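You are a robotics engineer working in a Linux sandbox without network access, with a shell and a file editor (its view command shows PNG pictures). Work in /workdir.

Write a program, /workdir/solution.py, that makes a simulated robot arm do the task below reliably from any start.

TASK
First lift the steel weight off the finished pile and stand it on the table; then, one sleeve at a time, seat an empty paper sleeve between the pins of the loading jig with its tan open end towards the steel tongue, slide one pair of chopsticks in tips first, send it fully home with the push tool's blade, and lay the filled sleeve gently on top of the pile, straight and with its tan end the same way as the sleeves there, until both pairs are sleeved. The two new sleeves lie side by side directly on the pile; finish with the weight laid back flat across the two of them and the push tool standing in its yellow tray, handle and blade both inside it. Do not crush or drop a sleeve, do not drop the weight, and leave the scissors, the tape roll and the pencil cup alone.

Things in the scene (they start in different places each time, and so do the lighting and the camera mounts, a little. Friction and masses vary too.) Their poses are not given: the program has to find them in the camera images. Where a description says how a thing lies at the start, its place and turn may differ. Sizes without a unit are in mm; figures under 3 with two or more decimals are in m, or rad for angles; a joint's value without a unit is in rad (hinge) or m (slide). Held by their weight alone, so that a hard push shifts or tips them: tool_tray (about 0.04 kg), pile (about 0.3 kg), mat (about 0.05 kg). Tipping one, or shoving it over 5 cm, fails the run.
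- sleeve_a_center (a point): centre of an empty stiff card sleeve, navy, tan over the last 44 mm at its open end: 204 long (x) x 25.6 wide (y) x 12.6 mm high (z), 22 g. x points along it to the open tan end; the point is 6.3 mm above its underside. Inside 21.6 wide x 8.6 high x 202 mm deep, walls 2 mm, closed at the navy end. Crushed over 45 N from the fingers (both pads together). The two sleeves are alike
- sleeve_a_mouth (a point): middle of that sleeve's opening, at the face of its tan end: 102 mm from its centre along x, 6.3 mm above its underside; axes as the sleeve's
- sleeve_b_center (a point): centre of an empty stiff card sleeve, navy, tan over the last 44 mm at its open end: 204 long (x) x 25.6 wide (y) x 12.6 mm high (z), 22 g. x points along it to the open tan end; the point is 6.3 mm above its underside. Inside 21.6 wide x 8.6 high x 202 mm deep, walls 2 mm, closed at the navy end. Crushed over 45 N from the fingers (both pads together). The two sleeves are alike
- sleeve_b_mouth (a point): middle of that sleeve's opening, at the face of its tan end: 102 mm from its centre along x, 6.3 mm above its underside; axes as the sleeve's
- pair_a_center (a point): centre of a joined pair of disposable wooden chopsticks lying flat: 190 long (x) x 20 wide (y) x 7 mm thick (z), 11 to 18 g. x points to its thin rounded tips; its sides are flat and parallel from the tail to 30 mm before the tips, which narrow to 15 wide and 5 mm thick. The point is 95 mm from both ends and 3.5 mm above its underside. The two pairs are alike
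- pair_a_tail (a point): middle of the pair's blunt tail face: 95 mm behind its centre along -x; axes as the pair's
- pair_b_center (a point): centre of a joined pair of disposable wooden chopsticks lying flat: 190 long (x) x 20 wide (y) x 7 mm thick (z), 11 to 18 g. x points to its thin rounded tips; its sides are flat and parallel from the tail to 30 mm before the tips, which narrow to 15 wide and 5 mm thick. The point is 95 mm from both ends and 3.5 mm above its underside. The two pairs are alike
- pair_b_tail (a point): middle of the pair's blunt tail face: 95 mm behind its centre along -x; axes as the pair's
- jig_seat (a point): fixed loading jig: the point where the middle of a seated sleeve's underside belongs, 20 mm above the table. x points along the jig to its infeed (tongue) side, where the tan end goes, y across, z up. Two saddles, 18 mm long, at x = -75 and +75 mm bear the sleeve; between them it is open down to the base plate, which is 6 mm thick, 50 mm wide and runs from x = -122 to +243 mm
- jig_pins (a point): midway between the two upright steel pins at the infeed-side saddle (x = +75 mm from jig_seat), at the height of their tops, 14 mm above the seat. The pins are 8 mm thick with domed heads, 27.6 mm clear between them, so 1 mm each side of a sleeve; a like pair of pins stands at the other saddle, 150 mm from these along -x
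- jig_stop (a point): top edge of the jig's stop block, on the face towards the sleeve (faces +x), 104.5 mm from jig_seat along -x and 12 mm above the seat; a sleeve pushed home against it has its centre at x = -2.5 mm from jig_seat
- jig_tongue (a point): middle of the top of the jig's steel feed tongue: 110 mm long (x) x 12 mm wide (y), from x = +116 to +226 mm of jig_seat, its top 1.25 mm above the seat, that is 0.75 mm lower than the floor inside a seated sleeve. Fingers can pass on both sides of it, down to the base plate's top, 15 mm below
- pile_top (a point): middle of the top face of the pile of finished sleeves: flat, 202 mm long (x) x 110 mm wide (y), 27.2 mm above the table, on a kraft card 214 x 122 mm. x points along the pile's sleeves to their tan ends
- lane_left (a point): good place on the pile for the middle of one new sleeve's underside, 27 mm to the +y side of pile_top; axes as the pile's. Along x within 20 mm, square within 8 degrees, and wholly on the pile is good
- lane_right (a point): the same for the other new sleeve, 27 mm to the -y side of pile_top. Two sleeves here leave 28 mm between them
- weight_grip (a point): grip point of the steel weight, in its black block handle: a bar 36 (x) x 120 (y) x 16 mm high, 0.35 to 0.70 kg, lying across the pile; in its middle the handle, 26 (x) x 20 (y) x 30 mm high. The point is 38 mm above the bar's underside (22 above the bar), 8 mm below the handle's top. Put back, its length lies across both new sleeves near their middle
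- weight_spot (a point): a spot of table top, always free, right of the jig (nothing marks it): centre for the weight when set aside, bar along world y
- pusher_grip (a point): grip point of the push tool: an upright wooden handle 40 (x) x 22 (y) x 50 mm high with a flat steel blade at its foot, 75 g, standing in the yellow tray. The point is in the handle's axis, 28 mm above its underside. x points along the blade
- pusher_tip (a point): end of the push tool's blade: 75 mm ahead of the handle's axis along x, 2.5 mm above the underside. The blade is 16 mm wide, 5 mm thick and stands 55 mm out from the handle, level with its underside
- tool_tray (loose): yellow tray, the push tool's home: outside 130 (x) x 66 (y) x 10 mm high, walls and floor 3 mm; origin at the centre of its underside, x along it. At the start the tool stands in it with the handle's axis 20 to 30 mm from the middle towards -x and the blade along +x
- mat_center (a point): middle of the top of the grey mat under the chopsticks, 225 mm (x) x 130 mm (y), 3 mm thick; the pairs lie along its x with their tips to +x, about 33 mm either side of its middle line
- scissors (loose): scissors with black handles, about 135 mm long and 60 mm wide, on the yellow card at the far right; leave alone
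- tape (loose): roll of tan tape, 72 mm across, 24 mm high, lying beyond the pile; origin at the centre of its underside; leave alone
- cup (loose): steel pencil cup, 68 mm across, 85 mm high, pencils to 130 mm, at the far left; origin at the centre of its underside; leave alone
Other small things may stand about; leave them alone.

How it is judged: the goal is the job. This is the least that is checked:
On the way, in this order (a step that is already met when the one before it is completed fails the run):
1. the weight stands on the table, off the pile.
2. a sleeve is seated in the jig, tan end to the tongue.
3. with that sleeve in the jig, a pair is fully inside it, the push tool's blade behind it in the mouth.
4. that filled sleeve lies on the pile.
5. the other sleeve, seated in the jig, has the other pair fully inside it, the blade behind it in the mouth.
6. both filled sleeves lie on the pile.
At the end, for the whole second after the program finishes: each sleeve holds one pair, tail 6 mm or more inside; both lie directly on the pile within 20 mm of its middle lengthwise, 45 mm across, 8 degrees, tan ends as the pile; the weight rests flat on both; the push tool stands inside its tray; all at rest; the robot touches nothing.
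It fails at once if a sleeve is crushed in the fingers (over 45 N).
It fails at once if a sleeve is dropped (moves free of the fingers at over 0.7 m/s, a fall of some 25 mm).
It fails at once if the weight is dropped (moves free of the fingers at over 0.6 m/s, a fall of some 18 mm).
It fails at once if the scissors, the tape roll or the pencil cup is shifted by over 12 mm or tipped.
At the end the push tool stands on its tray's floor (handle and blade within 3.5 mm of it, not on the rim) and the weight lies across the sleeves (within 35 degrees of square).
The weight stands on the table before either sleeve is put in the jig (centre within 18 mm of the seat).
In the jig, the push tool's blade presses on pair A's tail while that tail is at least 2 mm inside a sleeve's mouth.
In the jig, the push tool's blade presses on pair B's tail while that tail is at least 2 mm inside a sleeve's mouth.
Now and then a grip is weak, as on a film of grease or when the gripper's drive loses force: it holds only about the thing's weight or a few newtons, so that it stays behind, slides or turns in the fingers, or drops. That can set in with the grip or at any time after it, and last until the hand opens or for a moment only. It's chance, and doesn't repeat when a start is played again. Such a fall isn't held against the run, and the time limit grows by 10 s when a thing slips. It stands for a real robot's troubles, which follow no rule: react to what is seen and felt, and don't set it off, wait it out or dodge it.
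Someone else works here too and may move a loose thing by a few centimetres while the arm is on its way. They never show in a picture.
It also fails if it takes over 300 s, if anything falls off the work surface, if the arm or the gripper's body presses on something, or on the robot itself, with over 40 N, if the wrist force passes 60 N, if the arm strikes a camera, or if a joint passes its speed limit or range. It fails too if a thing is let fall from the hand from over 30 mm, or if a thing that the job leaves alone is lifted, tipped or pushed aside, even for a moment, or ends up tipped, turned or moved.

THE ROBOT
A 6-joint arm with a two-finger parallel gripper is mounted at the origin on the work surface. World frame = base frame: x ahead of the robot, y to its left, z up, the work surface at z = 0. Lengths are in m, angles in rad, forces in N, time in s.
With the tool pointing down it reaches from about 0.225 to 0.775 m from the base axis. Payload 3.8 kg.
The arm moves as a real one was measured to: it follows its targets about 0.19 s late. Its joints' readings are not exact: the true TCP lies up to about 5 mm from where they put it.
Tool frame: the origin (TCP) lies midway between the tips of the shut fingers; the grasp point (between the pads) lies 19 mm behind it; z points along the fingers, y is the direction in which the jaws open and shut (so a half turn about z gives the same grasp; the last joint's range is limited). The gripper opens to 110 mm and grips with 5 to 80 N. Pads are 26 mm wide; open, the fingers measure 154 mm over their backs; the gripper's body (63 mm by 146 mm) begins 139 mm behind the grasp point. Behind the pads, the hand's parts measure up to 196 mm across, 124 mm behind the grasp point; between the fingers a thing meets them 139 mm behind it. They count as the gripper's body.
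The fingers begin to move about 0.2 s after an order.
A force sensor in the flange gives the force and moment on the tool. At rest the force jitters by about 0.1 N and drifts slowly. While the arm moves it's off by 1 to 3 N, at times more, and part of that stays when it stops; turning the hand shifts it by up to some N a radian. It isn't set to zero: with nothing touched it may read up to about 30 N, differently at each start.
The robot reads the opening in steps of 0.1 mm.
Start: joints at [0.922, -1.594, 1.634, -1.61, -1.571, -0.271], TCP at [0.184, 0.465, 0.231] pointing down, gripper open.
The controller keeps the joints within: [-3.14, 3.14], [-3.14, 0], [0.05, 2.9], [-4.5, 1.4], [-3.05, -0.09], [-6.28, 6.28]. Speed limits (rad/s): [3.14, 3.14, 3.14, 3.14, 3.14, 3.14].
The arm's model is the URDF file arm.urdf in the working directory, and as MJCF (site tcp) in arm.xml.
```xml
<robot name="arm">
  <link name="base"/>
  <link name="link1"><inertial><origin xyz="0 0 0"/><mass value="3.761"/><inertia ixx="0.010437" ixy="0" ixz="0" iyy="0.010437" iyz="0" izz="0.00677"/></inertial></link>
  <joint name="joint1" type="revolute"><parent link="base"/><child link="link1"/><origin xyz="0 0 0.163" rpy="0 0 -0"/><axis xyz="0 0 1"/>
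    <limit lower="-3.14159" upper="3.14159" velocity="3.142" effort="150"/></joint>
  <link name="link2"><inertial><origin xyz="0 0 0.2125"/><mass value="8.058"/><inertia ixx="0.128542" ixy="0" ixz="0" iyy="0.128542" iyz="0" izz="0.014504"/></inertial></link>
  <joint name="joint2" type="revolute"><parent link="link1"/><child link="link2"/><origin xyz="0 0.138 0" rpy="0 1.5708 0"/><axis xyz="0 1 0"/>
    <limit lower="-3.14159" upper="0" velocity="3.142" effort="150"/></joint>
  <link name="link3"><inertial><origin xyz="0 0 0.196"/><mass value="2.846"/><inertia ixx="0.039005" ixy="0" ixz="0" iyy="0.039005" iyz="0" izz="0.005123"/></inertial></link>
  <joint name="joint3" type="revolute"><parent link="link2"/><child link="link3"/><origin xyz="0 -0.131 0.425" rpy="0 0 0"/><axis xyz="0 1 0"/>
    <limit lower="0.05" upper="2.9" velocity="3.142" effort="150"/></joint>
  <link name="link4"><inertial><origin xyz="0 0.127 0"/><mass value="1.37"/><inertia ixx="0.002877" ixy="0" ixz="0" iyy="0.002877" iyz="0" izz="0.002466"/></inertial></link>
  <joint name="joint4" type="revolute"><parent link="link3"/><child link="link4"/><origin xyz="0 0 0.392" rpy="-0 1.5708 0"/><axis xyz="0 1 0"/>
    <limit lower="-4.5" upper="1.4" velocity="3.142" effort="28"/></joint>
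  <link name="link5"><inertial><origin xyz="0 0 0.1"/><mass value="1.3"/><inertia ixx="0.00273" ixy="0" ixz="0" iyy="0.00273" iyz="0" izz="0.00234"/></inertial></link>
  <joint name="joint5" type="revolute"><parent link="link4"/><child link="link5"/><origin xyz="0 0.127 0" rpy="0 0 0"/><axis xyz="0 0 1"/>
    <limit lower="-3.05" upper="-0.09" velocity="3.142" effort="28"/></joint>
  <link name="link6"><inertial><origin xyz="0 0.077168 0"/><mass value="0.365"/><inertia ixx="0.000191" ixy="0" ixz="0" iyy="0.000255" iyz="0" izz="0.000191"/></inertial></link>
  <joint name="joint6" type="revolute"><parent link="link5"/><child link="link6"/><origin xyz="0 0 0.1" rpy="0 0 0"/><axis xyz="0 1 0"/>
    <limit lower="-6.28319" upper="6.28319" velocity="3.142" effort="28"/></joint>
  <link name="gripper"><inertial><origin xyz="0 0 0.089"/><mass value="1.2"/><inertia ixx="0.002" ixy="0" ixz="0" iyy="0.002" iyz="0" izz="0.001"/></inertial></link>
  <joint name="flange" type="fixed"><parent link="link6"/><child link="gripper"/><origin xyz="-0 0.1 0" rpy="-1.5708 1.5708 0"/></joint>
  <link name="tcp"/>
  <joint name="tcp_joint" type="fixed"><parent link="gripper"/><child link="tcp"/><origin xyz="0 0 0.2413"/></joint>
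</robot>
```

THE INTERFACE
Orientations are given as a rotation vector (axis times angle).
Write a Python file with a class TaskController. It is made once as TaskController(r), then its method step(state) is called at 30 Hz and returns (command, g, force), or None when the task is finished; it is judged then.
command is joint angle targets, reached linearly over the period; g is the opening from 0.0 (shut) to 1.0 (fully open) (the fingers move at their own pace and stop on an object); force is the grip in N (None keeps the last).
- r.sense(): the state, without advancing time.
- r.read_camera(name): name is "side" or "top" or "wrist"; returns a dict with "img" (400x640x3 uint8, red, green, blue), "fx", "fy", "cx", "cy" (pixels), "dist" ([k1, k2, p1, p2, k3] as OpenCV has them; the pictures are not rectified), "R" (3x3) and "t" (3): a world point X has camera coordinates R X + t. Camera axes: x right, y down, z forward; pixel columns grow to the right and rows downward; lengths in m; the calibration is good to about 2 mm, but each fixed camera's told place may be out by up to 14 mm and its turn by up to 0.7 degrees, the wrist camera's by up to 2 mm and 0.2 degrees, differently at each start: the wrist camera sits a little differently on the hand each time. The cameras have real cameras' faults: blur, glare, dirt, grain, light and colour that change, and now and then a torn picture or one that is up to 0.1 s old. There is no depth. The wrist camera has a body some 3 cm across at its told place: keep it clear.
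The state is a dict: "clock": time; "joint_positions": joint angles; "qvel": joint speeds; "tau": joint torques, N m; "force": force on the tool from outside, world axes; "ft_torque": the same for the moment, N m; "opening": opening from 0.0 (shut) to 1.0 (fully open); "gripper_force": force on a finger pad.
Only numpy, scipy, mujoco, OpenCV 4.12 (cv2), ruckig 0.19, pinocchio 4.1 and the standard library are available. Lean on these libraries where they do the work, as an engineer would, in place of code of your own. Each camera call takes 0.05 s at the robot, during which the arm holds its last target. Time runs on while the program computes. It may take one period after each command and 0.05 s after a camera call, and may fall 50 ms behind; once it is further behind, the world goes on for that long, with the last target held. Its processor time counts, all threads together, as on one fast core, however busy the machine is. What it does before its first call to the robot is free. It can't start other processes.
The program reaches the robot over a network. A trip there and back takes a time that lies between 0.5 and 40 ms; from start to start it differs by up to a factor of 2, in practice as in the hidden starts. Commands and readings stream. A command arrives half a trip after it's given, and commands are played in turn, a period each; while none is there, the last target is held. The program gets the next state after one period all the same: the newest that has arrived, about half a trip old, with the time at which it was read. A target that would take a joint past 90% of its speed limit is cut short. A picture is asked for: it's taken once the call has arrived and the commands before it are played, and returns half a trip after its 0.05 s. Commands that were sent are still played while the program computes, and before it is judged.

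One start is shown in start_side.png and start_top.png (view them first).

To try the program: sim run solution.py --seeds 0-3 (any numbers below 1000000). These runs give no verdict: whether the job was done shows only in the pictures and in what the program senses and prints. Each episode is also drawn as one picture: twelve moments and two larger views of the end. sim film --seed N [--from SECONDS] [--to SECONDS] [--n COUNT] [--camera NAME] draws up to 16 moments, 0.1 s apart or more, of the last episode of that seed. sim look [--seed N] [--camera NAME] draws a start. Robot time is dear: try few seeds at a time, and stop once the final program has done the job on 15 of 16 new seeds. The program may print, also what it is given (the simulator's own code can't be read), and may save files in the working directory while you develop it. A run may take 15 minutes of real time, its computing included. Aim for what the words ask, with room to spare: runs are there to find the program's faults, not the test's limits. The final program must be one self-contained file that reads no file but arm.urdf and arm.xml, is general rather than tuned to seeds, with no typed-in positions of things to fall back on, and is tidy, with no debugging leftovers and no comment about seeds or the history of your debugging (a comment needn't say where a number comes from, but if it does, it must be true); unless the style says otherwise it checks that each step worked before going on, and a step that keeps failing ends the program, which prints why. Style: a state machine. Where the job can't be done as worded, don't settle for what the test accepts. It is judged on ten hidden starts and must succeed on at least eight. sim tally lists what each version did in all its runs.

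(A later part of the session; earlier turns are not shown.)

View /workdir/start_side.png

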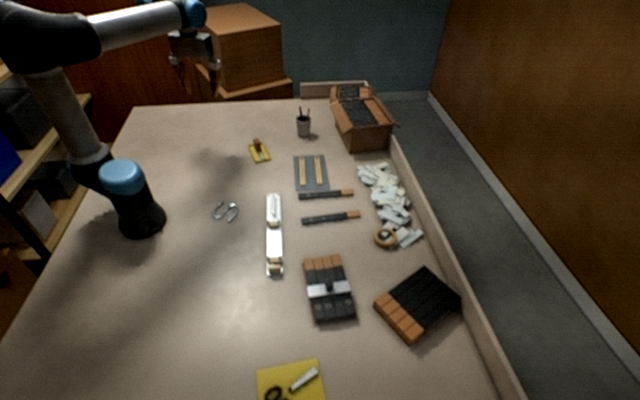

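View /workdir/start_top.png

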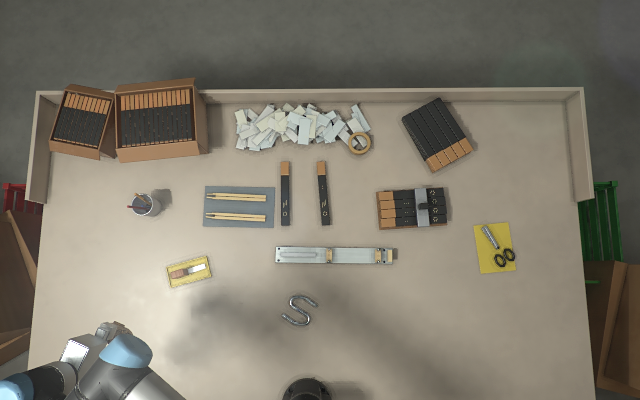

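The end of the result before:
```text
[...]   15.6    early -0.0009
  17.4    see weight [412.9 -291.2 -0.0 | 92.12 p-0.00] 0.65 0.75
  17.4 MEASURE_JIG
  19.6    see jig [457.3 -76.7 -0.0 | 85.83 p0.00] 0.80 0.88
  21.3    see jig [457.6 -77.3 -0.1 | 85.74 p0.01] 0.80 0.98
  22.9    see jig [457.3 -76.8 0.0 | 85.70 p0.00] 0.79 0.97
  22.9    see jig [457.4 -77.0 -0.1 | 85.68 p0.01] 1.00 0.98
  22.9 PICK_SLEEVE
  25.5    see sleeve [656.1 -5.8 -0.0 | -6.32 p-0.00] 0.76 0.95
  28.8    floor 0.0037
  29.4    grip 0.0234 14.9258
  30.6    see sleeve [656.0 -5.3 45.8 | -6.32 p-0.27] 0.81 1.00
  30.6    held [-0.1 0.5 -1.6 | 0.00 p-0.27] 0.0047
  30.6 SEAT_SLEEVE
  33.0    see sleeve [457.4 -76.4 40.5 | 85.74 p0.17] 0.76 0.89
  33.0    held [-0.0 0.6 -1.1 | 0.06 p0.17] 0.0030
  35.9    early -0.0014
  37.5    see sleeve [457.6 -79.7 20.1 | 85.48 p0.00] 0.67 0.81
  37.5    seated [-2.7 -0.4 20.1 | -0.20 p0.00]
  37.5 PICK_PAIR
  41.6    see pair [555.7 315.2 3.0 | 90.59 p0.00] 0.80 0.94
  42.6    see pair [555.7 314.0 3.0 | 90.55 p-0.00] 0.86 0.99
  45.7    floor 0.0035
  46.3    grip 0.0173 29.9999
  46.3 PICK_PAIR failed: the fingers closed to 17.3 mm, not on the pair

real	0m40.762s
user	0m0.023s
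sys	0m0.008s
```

```bash
cd /workdir; f=$(ls -t data/r_*|head -1); python3 dev/show.py $f pics 1 99 1.65; python3 dev/show.py $f rows 27 30 2; python3 dev/show.py $f rows 33 36.5 2
```

View /tmp/a.png

```text
27.02 p 656.2 -5.8 25.18 tg 656.1 -5.8 15.51 F   0.0   0.0   0.0 M  0.00  0.00  0.00 o 43.6 g 0.0
27.09 p 656.2 -5.9 22.64 tg 656.1 -5.8 12.18 F   0.5   0.2  -0.6 M -0.01  0.00 -0.01 o 43.6 g 0.0
27.16 p 656.2 -5.8 19.67 tg 656.1 -5.8 9.06 F  -0.5  -0.2   0.2 M  0.01 -0.00  0.01 o 43.6 g 0.0
27.23 p 656.1 -5.8 16.52 tg 656.1 -5.8 7.69 F  -0.4   0.4  -0.2 M  0.01  0.01  0.01 o 43.6 g 0.0
27.29 p 656.1 -5.8 13.41 tg 656.1 -5.8 7.63 F   0.1   0.4  -1.3 M -0.01  0.00 -0.00 o 43.6 g 0.0
27.36 p 656.0 -5.8 10.87 tg 656.1 -5.8 7.63 F  -0.6   0.3  -0.9 M -0.01  0.02 -0.00 o 43.6 g 0.0
27.43 p 656.0 -5.8 9.30 tg 656.1 -5.8 7.63 F  -0.3   0.5  -0.1 M  0.00  0.01  0.00 o 43.6 g 0.0
27.49 p 656.0 -5.8 8.47 tg 656.1 -5.8 7.63 F  -0.3   0.8   0.3 M -0.00  0.02  0.01 o 43.6 g 0.0
27.56 p 656.0 -5.8 8.05 tg 656.1 -5.8 7.63 F  -0.5   0.4  -0.1 M  0.02  0.02  0.00 o 43.6 g 0.0
27.62 p 656.0 -5.8 7.81 tg 656.1 -5.8 7.63 F  -0.5   0.5   0.1 M  0.02  0.00  0.00 o 43.6 g 0.0
27.69 p 656.1 -5.8 7.72 tg 656.1 -5.8 7.63 F  -0.5   0.6  -0.3 M  0.01  0.01  0.00 o 43.6 g 0.0
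27.76 p 656.1 -5.8 7.66 tg 656.1 -5.8 7.63 F  -0.6   0.7  -0.1 M  0.00  0.01  0.00 o 43.6 g 0.0
27.82 p 656.1 -5.8 7.66 tg 656.1 -5.8 7.63 F  -0.7   0.4  -0.1 M -0.00  0.02  0.01 o 43.6 g 0.0
27.89 p 656.1 -5.8 7.64 tg 656.1 -5.8 7.58 F  -0.7   0.4  -0.1 M  0.01  0.02  0.01 o 43.6 g 0.0
27.96 p 656.1 -5.8 7.63 tg 656.1 -5.8 7.19 F  -0.8   0.4  -0.3 M  0.01  0.02  0.01 o 43.6 g 0.0
28.02 p 656.1 -5.8 7.61 tg 656.1 -5.8 6.79 F  -0.5   0.5  -0.0 M  0.01  0.02 -0.00 o 43.6 g 0.0
28.09 p 656.1 -5.8 7.45 tg 656.1 -5.8 6.39 F  -0.4   0.6  -0.2 M  0.01  0.00  0.00 o 43.6 g 0.0
28.16 p 656.1 -5.8 7.22 tg 656.1 -5.8 5.99 F  -0.4   0.6  -0.2 M  0.00  0.02  0.00 o 43.6 g 0.0
28.23 p 656.1 -5.8 6.83 tg 656.1 -5.8 5.59 F  -0.8   0.5  -0.2 M -0.01  0.02 -0.01 o 43.6 g 0.0
28.29 p 656.1 -5.8 6.50 tg 656.1 -5.8 5.19 F  -0.7   0.7  -0.0 M  0.01  0.02 -0.00 o 43.6 g 0.0
28.36 p 656.1 -5.8 6.13 tg 656.1 -5.8 4.79 F  -0.3   0.5   0.2 M  0.01  0.00  0.00 o 43.6 g 0.0
28.43 p 656.1 -5.8 5.71 tg 656.1 -5.8 4.39 F  -0.5   0.3   0.3 M  0.01  0.00  0.00 o 43.6 g 0.0
28.49 p 656.1 -5.8 5.37 tg 656.1 -5.8 3.99 F  -0.1   0.2  -0.3 M -0.01 -0.00  0.02 o 43.6 g 0.0
28.56 p 656.1 -5.8 4.91 tg 656.1 -5.8 3.59 F  -0.3  -0.0  -0.3 M -0.01  0.00 -0.01 o 43.6 g 0.0
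28.62 p 656.1 -5.8 4.53 tg 656.1 -5.8 3.19 F   0.0   0.5  -0.6 M  0.01 -0.01 -0.01 o 43.6 g 0.0
28.69 p 656.1 -5.8 4.11 tg 656.1 -5.8 2.79 F  -0.0   0.7  -0.2 M  0.00 -0.00 -0.01 o 43.6 g 0.0
28.76 p 656.1 -5.8 3.75 tg 656.1 -5.8 3.80 F  -0.5   0.9   1.9 M  0.04  0.13  0.00 o 43.6 g 0.9
28.82 p 656.2 -5.8 3.61 tg 656.1 -5.8 4.65 F  -2.0   0.9   4.2 M  0.09  0.49  0.01 o 43.6 g 2.3
28.89 p 656.2 -5.8 3.66 tg 656.1 -5.8 5.24 F  -1.4   0.8   3.1 M  0.06  0.41 -0.01 o 43.6 g 1.6
28.96 p 656.1 -5.8 4.01 tg 656.1 -5.8 5.25 F  -0.4   0.7   0.1 M  0.01  0.05  0.00 o 43.6 g 0.1
29.02 p 656.1 -5.8 4.42 tg 656.1 -5.8 5.25 F  -0.2   1.0   0.1 M  0.01  0.01  0.00 o 43.6 g 0.0
29.09 p 656.1 -5.8 4.80 tg 656.1 -5.8 5.25 F  -0.2   0.2  -0.2 M -0.01  0.01 -0.01 o 43.6 g 0.0
29.16 p 656.1 -5.8 5.01 tg 656.1 -5.8 5.25 F  -0.0  -0.1  -0.1 M -0.01  0.01  0.00 o 43.6 g 0.0
29.23 p 656.1 -5.8 5.14 tg 656.1 -5.8 5.25 F  -0.7  -0.1  -0.5 M -0.02  0.03 -0.00 o 32.1 g 0.0
29.29 p 656.1 -5.8 5.18 tg 656.1 -5.8 5.25 F  -0.3  -0.0  -0.7 M -0.01 -0.01 -0.01 o 23.4 g 14.9
29.36 p 656.1 -5.8 5.19 tg 656.1 -5.8 5.25 F  -0.3   0.1  -0.6 M -0.01  0.01  0.01 o 23.4 g 14.9
29.43 p 656.1 -5.8 5.21 tg 656.1 -5.8 5.64 F  -0.4   0.3  -0.6 M -0.00  0.01  0.00 o 23.4 g 14.9
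29.49 p 656.1 -5.8 5.21 tg 656.1 -5.8 8.38 F  -0.4   0.4  -0.6 M -0.00  0.00  0.00 o 23.4 g 14.9
29.56 p 656.0 -5.8 5.40 tg 656.1 -5.8 14.08 F  -0.6   0.5  -1.2 M  0.00  0.03  0.00 o 23.4 g 14.9
29.62 p 655.9 -5.8 6.54 tg 656.1 -5.8 20.73 F  -0.6   0.9  -2.4 M -0.00  0.01 -0.00 o 23.4 g 14.9
29.69 p 655.9 -5.8 9.40 tg 656.1 -5.8 27.40 F  -0.3   0.3  -2.4 M -0.00 -0.00 -0.01 o 23.4 g 14.9
29.76 p 656.0 -5.8 13.88 tg 656.1 -5.8 34.07 F  -0.9   1.5  -0.4 M  0.01  0.02  0.01 o 23.4 g 14.9
29.82 p 656.0 -5.8 19.39 tg 656.1 -5.8 40.73 F   0.0   1.7  -0.6 M -0.00  0.00 -0.01 o 23.4 g 14.9
29.89 p 656.1 -5.8 25.52 tg 656.1 -5.8 46.87 F  -0.1   0.9  -1.9 M  0.01  0.03  0.01 o 23.4 g 14.9
29.96 p 656.1 -5.8 31.88 tg 656.1 -5.8 50.47 F  -0.0   1.4  -1.2 M -0.00  0.02 -0.01 o 23.4 g 14.9
33.00 p 457.9 -76.4 45.29 tg 458.0 -76.5 45.25 F   0.0   0.0   0.0 M  0.00  0.00  0.00 o 23.4 g 14.9
33.24 p 458.0 -76.5 45.23 tg 458.0 -76.5 44.86 F   0.3   0.2  -0.2 M  0.00  0.01  0.01 o 23.4 g 14.9
33.31 p 458.0 -76.5 45.21 tg 458.0 -76.5 43.63 F   0.2   0.2  -0.2 M  0.00  0.00  0.01 o 23.4 g 14.9
33.38 p 458.0 -76.5 45.07 tg 458.0 -76.5 43.25 F   0.2   0.3   0.2 M  0.01  0.01  0.00 o 23.4 g 14.9
33.44 p 458.0 -76.5 44.53 tg 458.0 -76.5 43.25 F   0.5  -0.0  -0.2 M -0.00 -0.03  0.01 o 23.4 g 14.9
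33.51 p 458.0 -76.5 44.00 tg 458.0 -76.5 43.25 F  -0.0   0.4  -0.6 M -0.00  0.00  0.01 o 23.4 g 14.9
33.58 p 458.0 -76.5 43.62 tg 458.0 -76.5 43.25 F   0.5   0.3  -0.9 M -0.00 -0.01 -0.01 o 23.4 g 14.9
33.64 p 458.0 -76.5 43.43 tg 458.0 -76.5 43.25 F   0.6   0.2  -0.9 M -0.00 -0.02 -0.00 o 23.4 g 14.9
33.71 p 458.0 -76.5 43.33 tg 458.0 -76.5 43.25 F   0.5   0.1  -0.8 M -0.01 -0.02  0.00 o 23.4 g 14.9
33.77 p 458.0 -76.5 43.27 tg 458.0 -76.5 43.25 F   0.6   0.2  -0.8 M  0.00 -0.02 -0.00 o 23.4 g 14.9
33.84 p 458.0 -76.6 43.28 tg 458.0 -76.5 43.25 F   0.6   0.0  -0.8 M -0.01 -0.02 -0.00 o 23.4 g 14.9
33.91 p 458.0 -76.5 43.25 tg 458.0 -76.5 43.20 F   0.5  -0.0  -0.7 M -0.01 -0.01  0.01 o 23.4 g 14.9
33.98 p 458.0 -76.5 43.21 tg 458.0 -76.5 41.94 F   0.4  -0.1  -0.8 M -0.01 -0.02  0.02 o 23.4 g 14.9
34.04 p 458.1 -76.6 43.19 tg 458.0 -76.5 38.87 F   0.6  -0.0  -0.3 M -0.01 -0.01  0.00 o 23.4 g 14.9
34.11 p 458.1 -76.6 42.65 tg 458.0 -76.5 35.53 F   0.4   0.2   0.1 M -0.02 -0.02  0.01 o 23.4 g 14.9
34.17 p 458.1 -76.6 41.21 tg 458.0 -76.5 32.20 F   0.2  -0.4  -0.3 M -0.01 -0.02  0.00 o 23.4 g 14.9
34.24 p 458.1 -76.6 38.93 tg 458.0 -76.5 29.26 F   0.6  -0.3  -0.5 M -0.02 -0.02  0.00 o 23.4 g 14.9
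34.31 p 458.1 -76.6 36.17 tg 458.0 -76.5 28.27 F   0.4   0.0  -1.2 M -0.02 -0.03  0.01 o 23.4 g 14.9
34.38 p 458.0 -76.5 33.28 tg 458.0 -76.5 28.25 F   0.6  -0.3  -0.3 M -0.03 -0.02  0.01 o 23.4 g 14.9
34.44 p 458.0 -76.5 31.09 tg 458.0 -76.5 28.25 F   0.2  -0.3  -1.0 M -0.02  0.00  0.02 o 23.4 g 14.9
34.51 p 457.9 -76.5 29.71 tg 458.0 -76.5 28.25 F   0.5   0.1  -0.1 M -0.01 -0.01  0.00 o 23.4 g 14.9
34.58 p 458.0 -76.5 28.99 tg 458.0 -76.5 28.25 F   0.3  -0.3  -0.4 M -0.01 -0.01  0.00 o 23.4 g 14.9
34.64 p 458.0 -76.5 28.63 tg 458.0 -76.5 28.25 F   0.6   0.2  -0.3 M  0.01 -0.02  0.00 o 23.4 g 14.9
34.71 p 458.0 -76.5 28.41 tg 458.0 -76.5 28.25 F   0.5   0.2  -0.1 M  0.00 -0.01  0.01 o 23.4 g 14.9
34.77 p 458.0 -76.6 28.31 tg 458.0 -76.5 28.25 F   0.8   0.4   0.0 M -0.00 -0.02  0.00 o 23.4 g 14.9
34.84 p 458.0 -76.5 28.28 tg 458.0 -76.5 28.25 F   0.5   0.2  -0.2 M -0.01 -0.01  0.00 o 23.4 g 14.9
34.91 p 458.0 -76.5 28.25 tg 458.0 -76.5 28.25 F   0.6   0.2  -0.1 M  0.00 -0.01  0.00 o 23.4 g 14.9
34.98 p 458.0 -76.5 28.26 tg 458.0 -76.5 28.20 F   0.7   0.1  -0.2 M  0.00 -0.01  0.01 o 23.4 g 14.9
35.04 p 458.0 -76.5 28.22 tg 458.0 -76.5 27.81 F   0.6   0.3  -0.2 M -0.01 -0.03  0.00 o 23.4 g 14.9
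35.11 p 458.0 -76.5 28.20 tg 458.0 -76.5 27.41 F   0.9   0.2  -0.4 M -0.01 -0.01 -0.00 o 23.4 g 14.9
35.17 p 458.0 -76.5 28.05 tg 458.0 -76.5 27.01 F   0.6  -0.1  -0.4 M -0.00 -0.02  0.01 o 23.4 g 14.9
35.24 p 458.0 -76.5 27.80 tg 458.0 -76.5 26.61 F   0.5  -0.1  -0.1 M -0.01 -0.02  0.00 o 23.4 g 14.9
35.31 p 458.0 -76.5 27.47 tg 458.0 -76.5 26.21 F  -0.1   0.1   0.0 M -0.00 -0.01 -0.00 o 23.4 g 14.9
35.38 p 458.0 -76.5 27.08 tg 458.0 -76.5 25.81 F   0.7  -0.0  -0.6 M -0.02 -0.02  0.00 o 23.4 g 14.9
35.44 p 458.0 -76.5 26.74 tg 458.0 -76.5 25.41 F   0.2  -0.5  -0.8 M -0.02 -0.01  0.02 o 23.4 g 14.9
35.51 p 458.0 -76.6 26.34 tg 458.0 -76.5 25.01 F   0.5  -0.4  -0.4 M -0.02 -0.01  0.00 o 23.4 g 14.9
35.58 p 458.0 -76.6 25.95 tg 458.0 -76.5 24.61 F   0.6  -0.6  -0.6 M -0.03 -0.01  0.00 o 23.4 g 14.9
35.64 p 458.0 -76.5 25.54 tg 458.0 -76.5 24.21 F   0.9  -0.2  -0.7 M -0.02 -0.02  0.01 o 23.4 g 14.9
35.71 p 458.0 -76.5 25.13 tg 458.0 -76.5 23.81 F   0.3  -0.1  -0.7 M -0.01 -0.02  0.00 o 23.4 g 14.9
35.77 p 458.0 -76.5 24.73 tg 458.0 -76.5 23.41 F   0.7  -0.1  -0.8 M -0.02 -0.01  0.01 o 23.4 g 14.9
35.84 p 458.0 -76.5 24.33 tg 458.0 -76.5 23.01 F  -0.0   0.1  -0.4 M -0.02  0.01  0.00 o 23.4 g 14.9
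35.91 p 458.1 -76.5 23.97 tg 458.0 -76.5 22.61 F   0.1  -0.4  -0.1 M -0.01  0.00  0.00 o 23.4 g 14.9
35.98 p 458.1 -76.6 23.66 tg 458.1 -76.6 23.81 F  -1.2   0.3   6.0 M  0.20  0.52  0.01 o 23.5 g 15.1
36.04 p 458.2 -76.6 23.55 tg 458.1 -76.6 23.81 F  -1.1   0.5   5.9 M  0.20  0.51  0.00 o 23.5 g 14.0
36.11 p 458.2 -76.6 23.67 tg 458.1 -76.6 23.81 F  -0.3   0.3   3.3 M  0.10  0.21  0.01 o 23.5 g 14.5
36.17 p 458.2 -76.6 23.76 tg 458.1 -76.6 23.81 F   0.7  -0.2   0.5 M -0.02 -0.05  0.01 o 26.5 g 0.0
36.24 p 458.1 -76.6 23.73 tg 458.1 -76.6 23.81 F   0.6  -0.1   0.0 M -0.02 -0.03  0.01 o 36.2 g 0.0
36.31 p 458.1 -76.6 23.74 tg 458.1 -76.6 23.81 F   0.7  -0.0   0.0 M -0.01 -0.02  0.02 o 38.8 g 0.0
36.38 p 458.1 -76.6 23.80 tg 458.1 -76.6 23.81 F   0.6  -0.1   0.1 M -0.00 -0.01  0.00 o 39.4 g 0.0
36.44 p 458.1 -76.6 23.83 tg 458.1 -76.6 23.81 F   0.6   0.1  -0.1 M -0.01 -0.02  0.00 o 39.5 g 0.0
```

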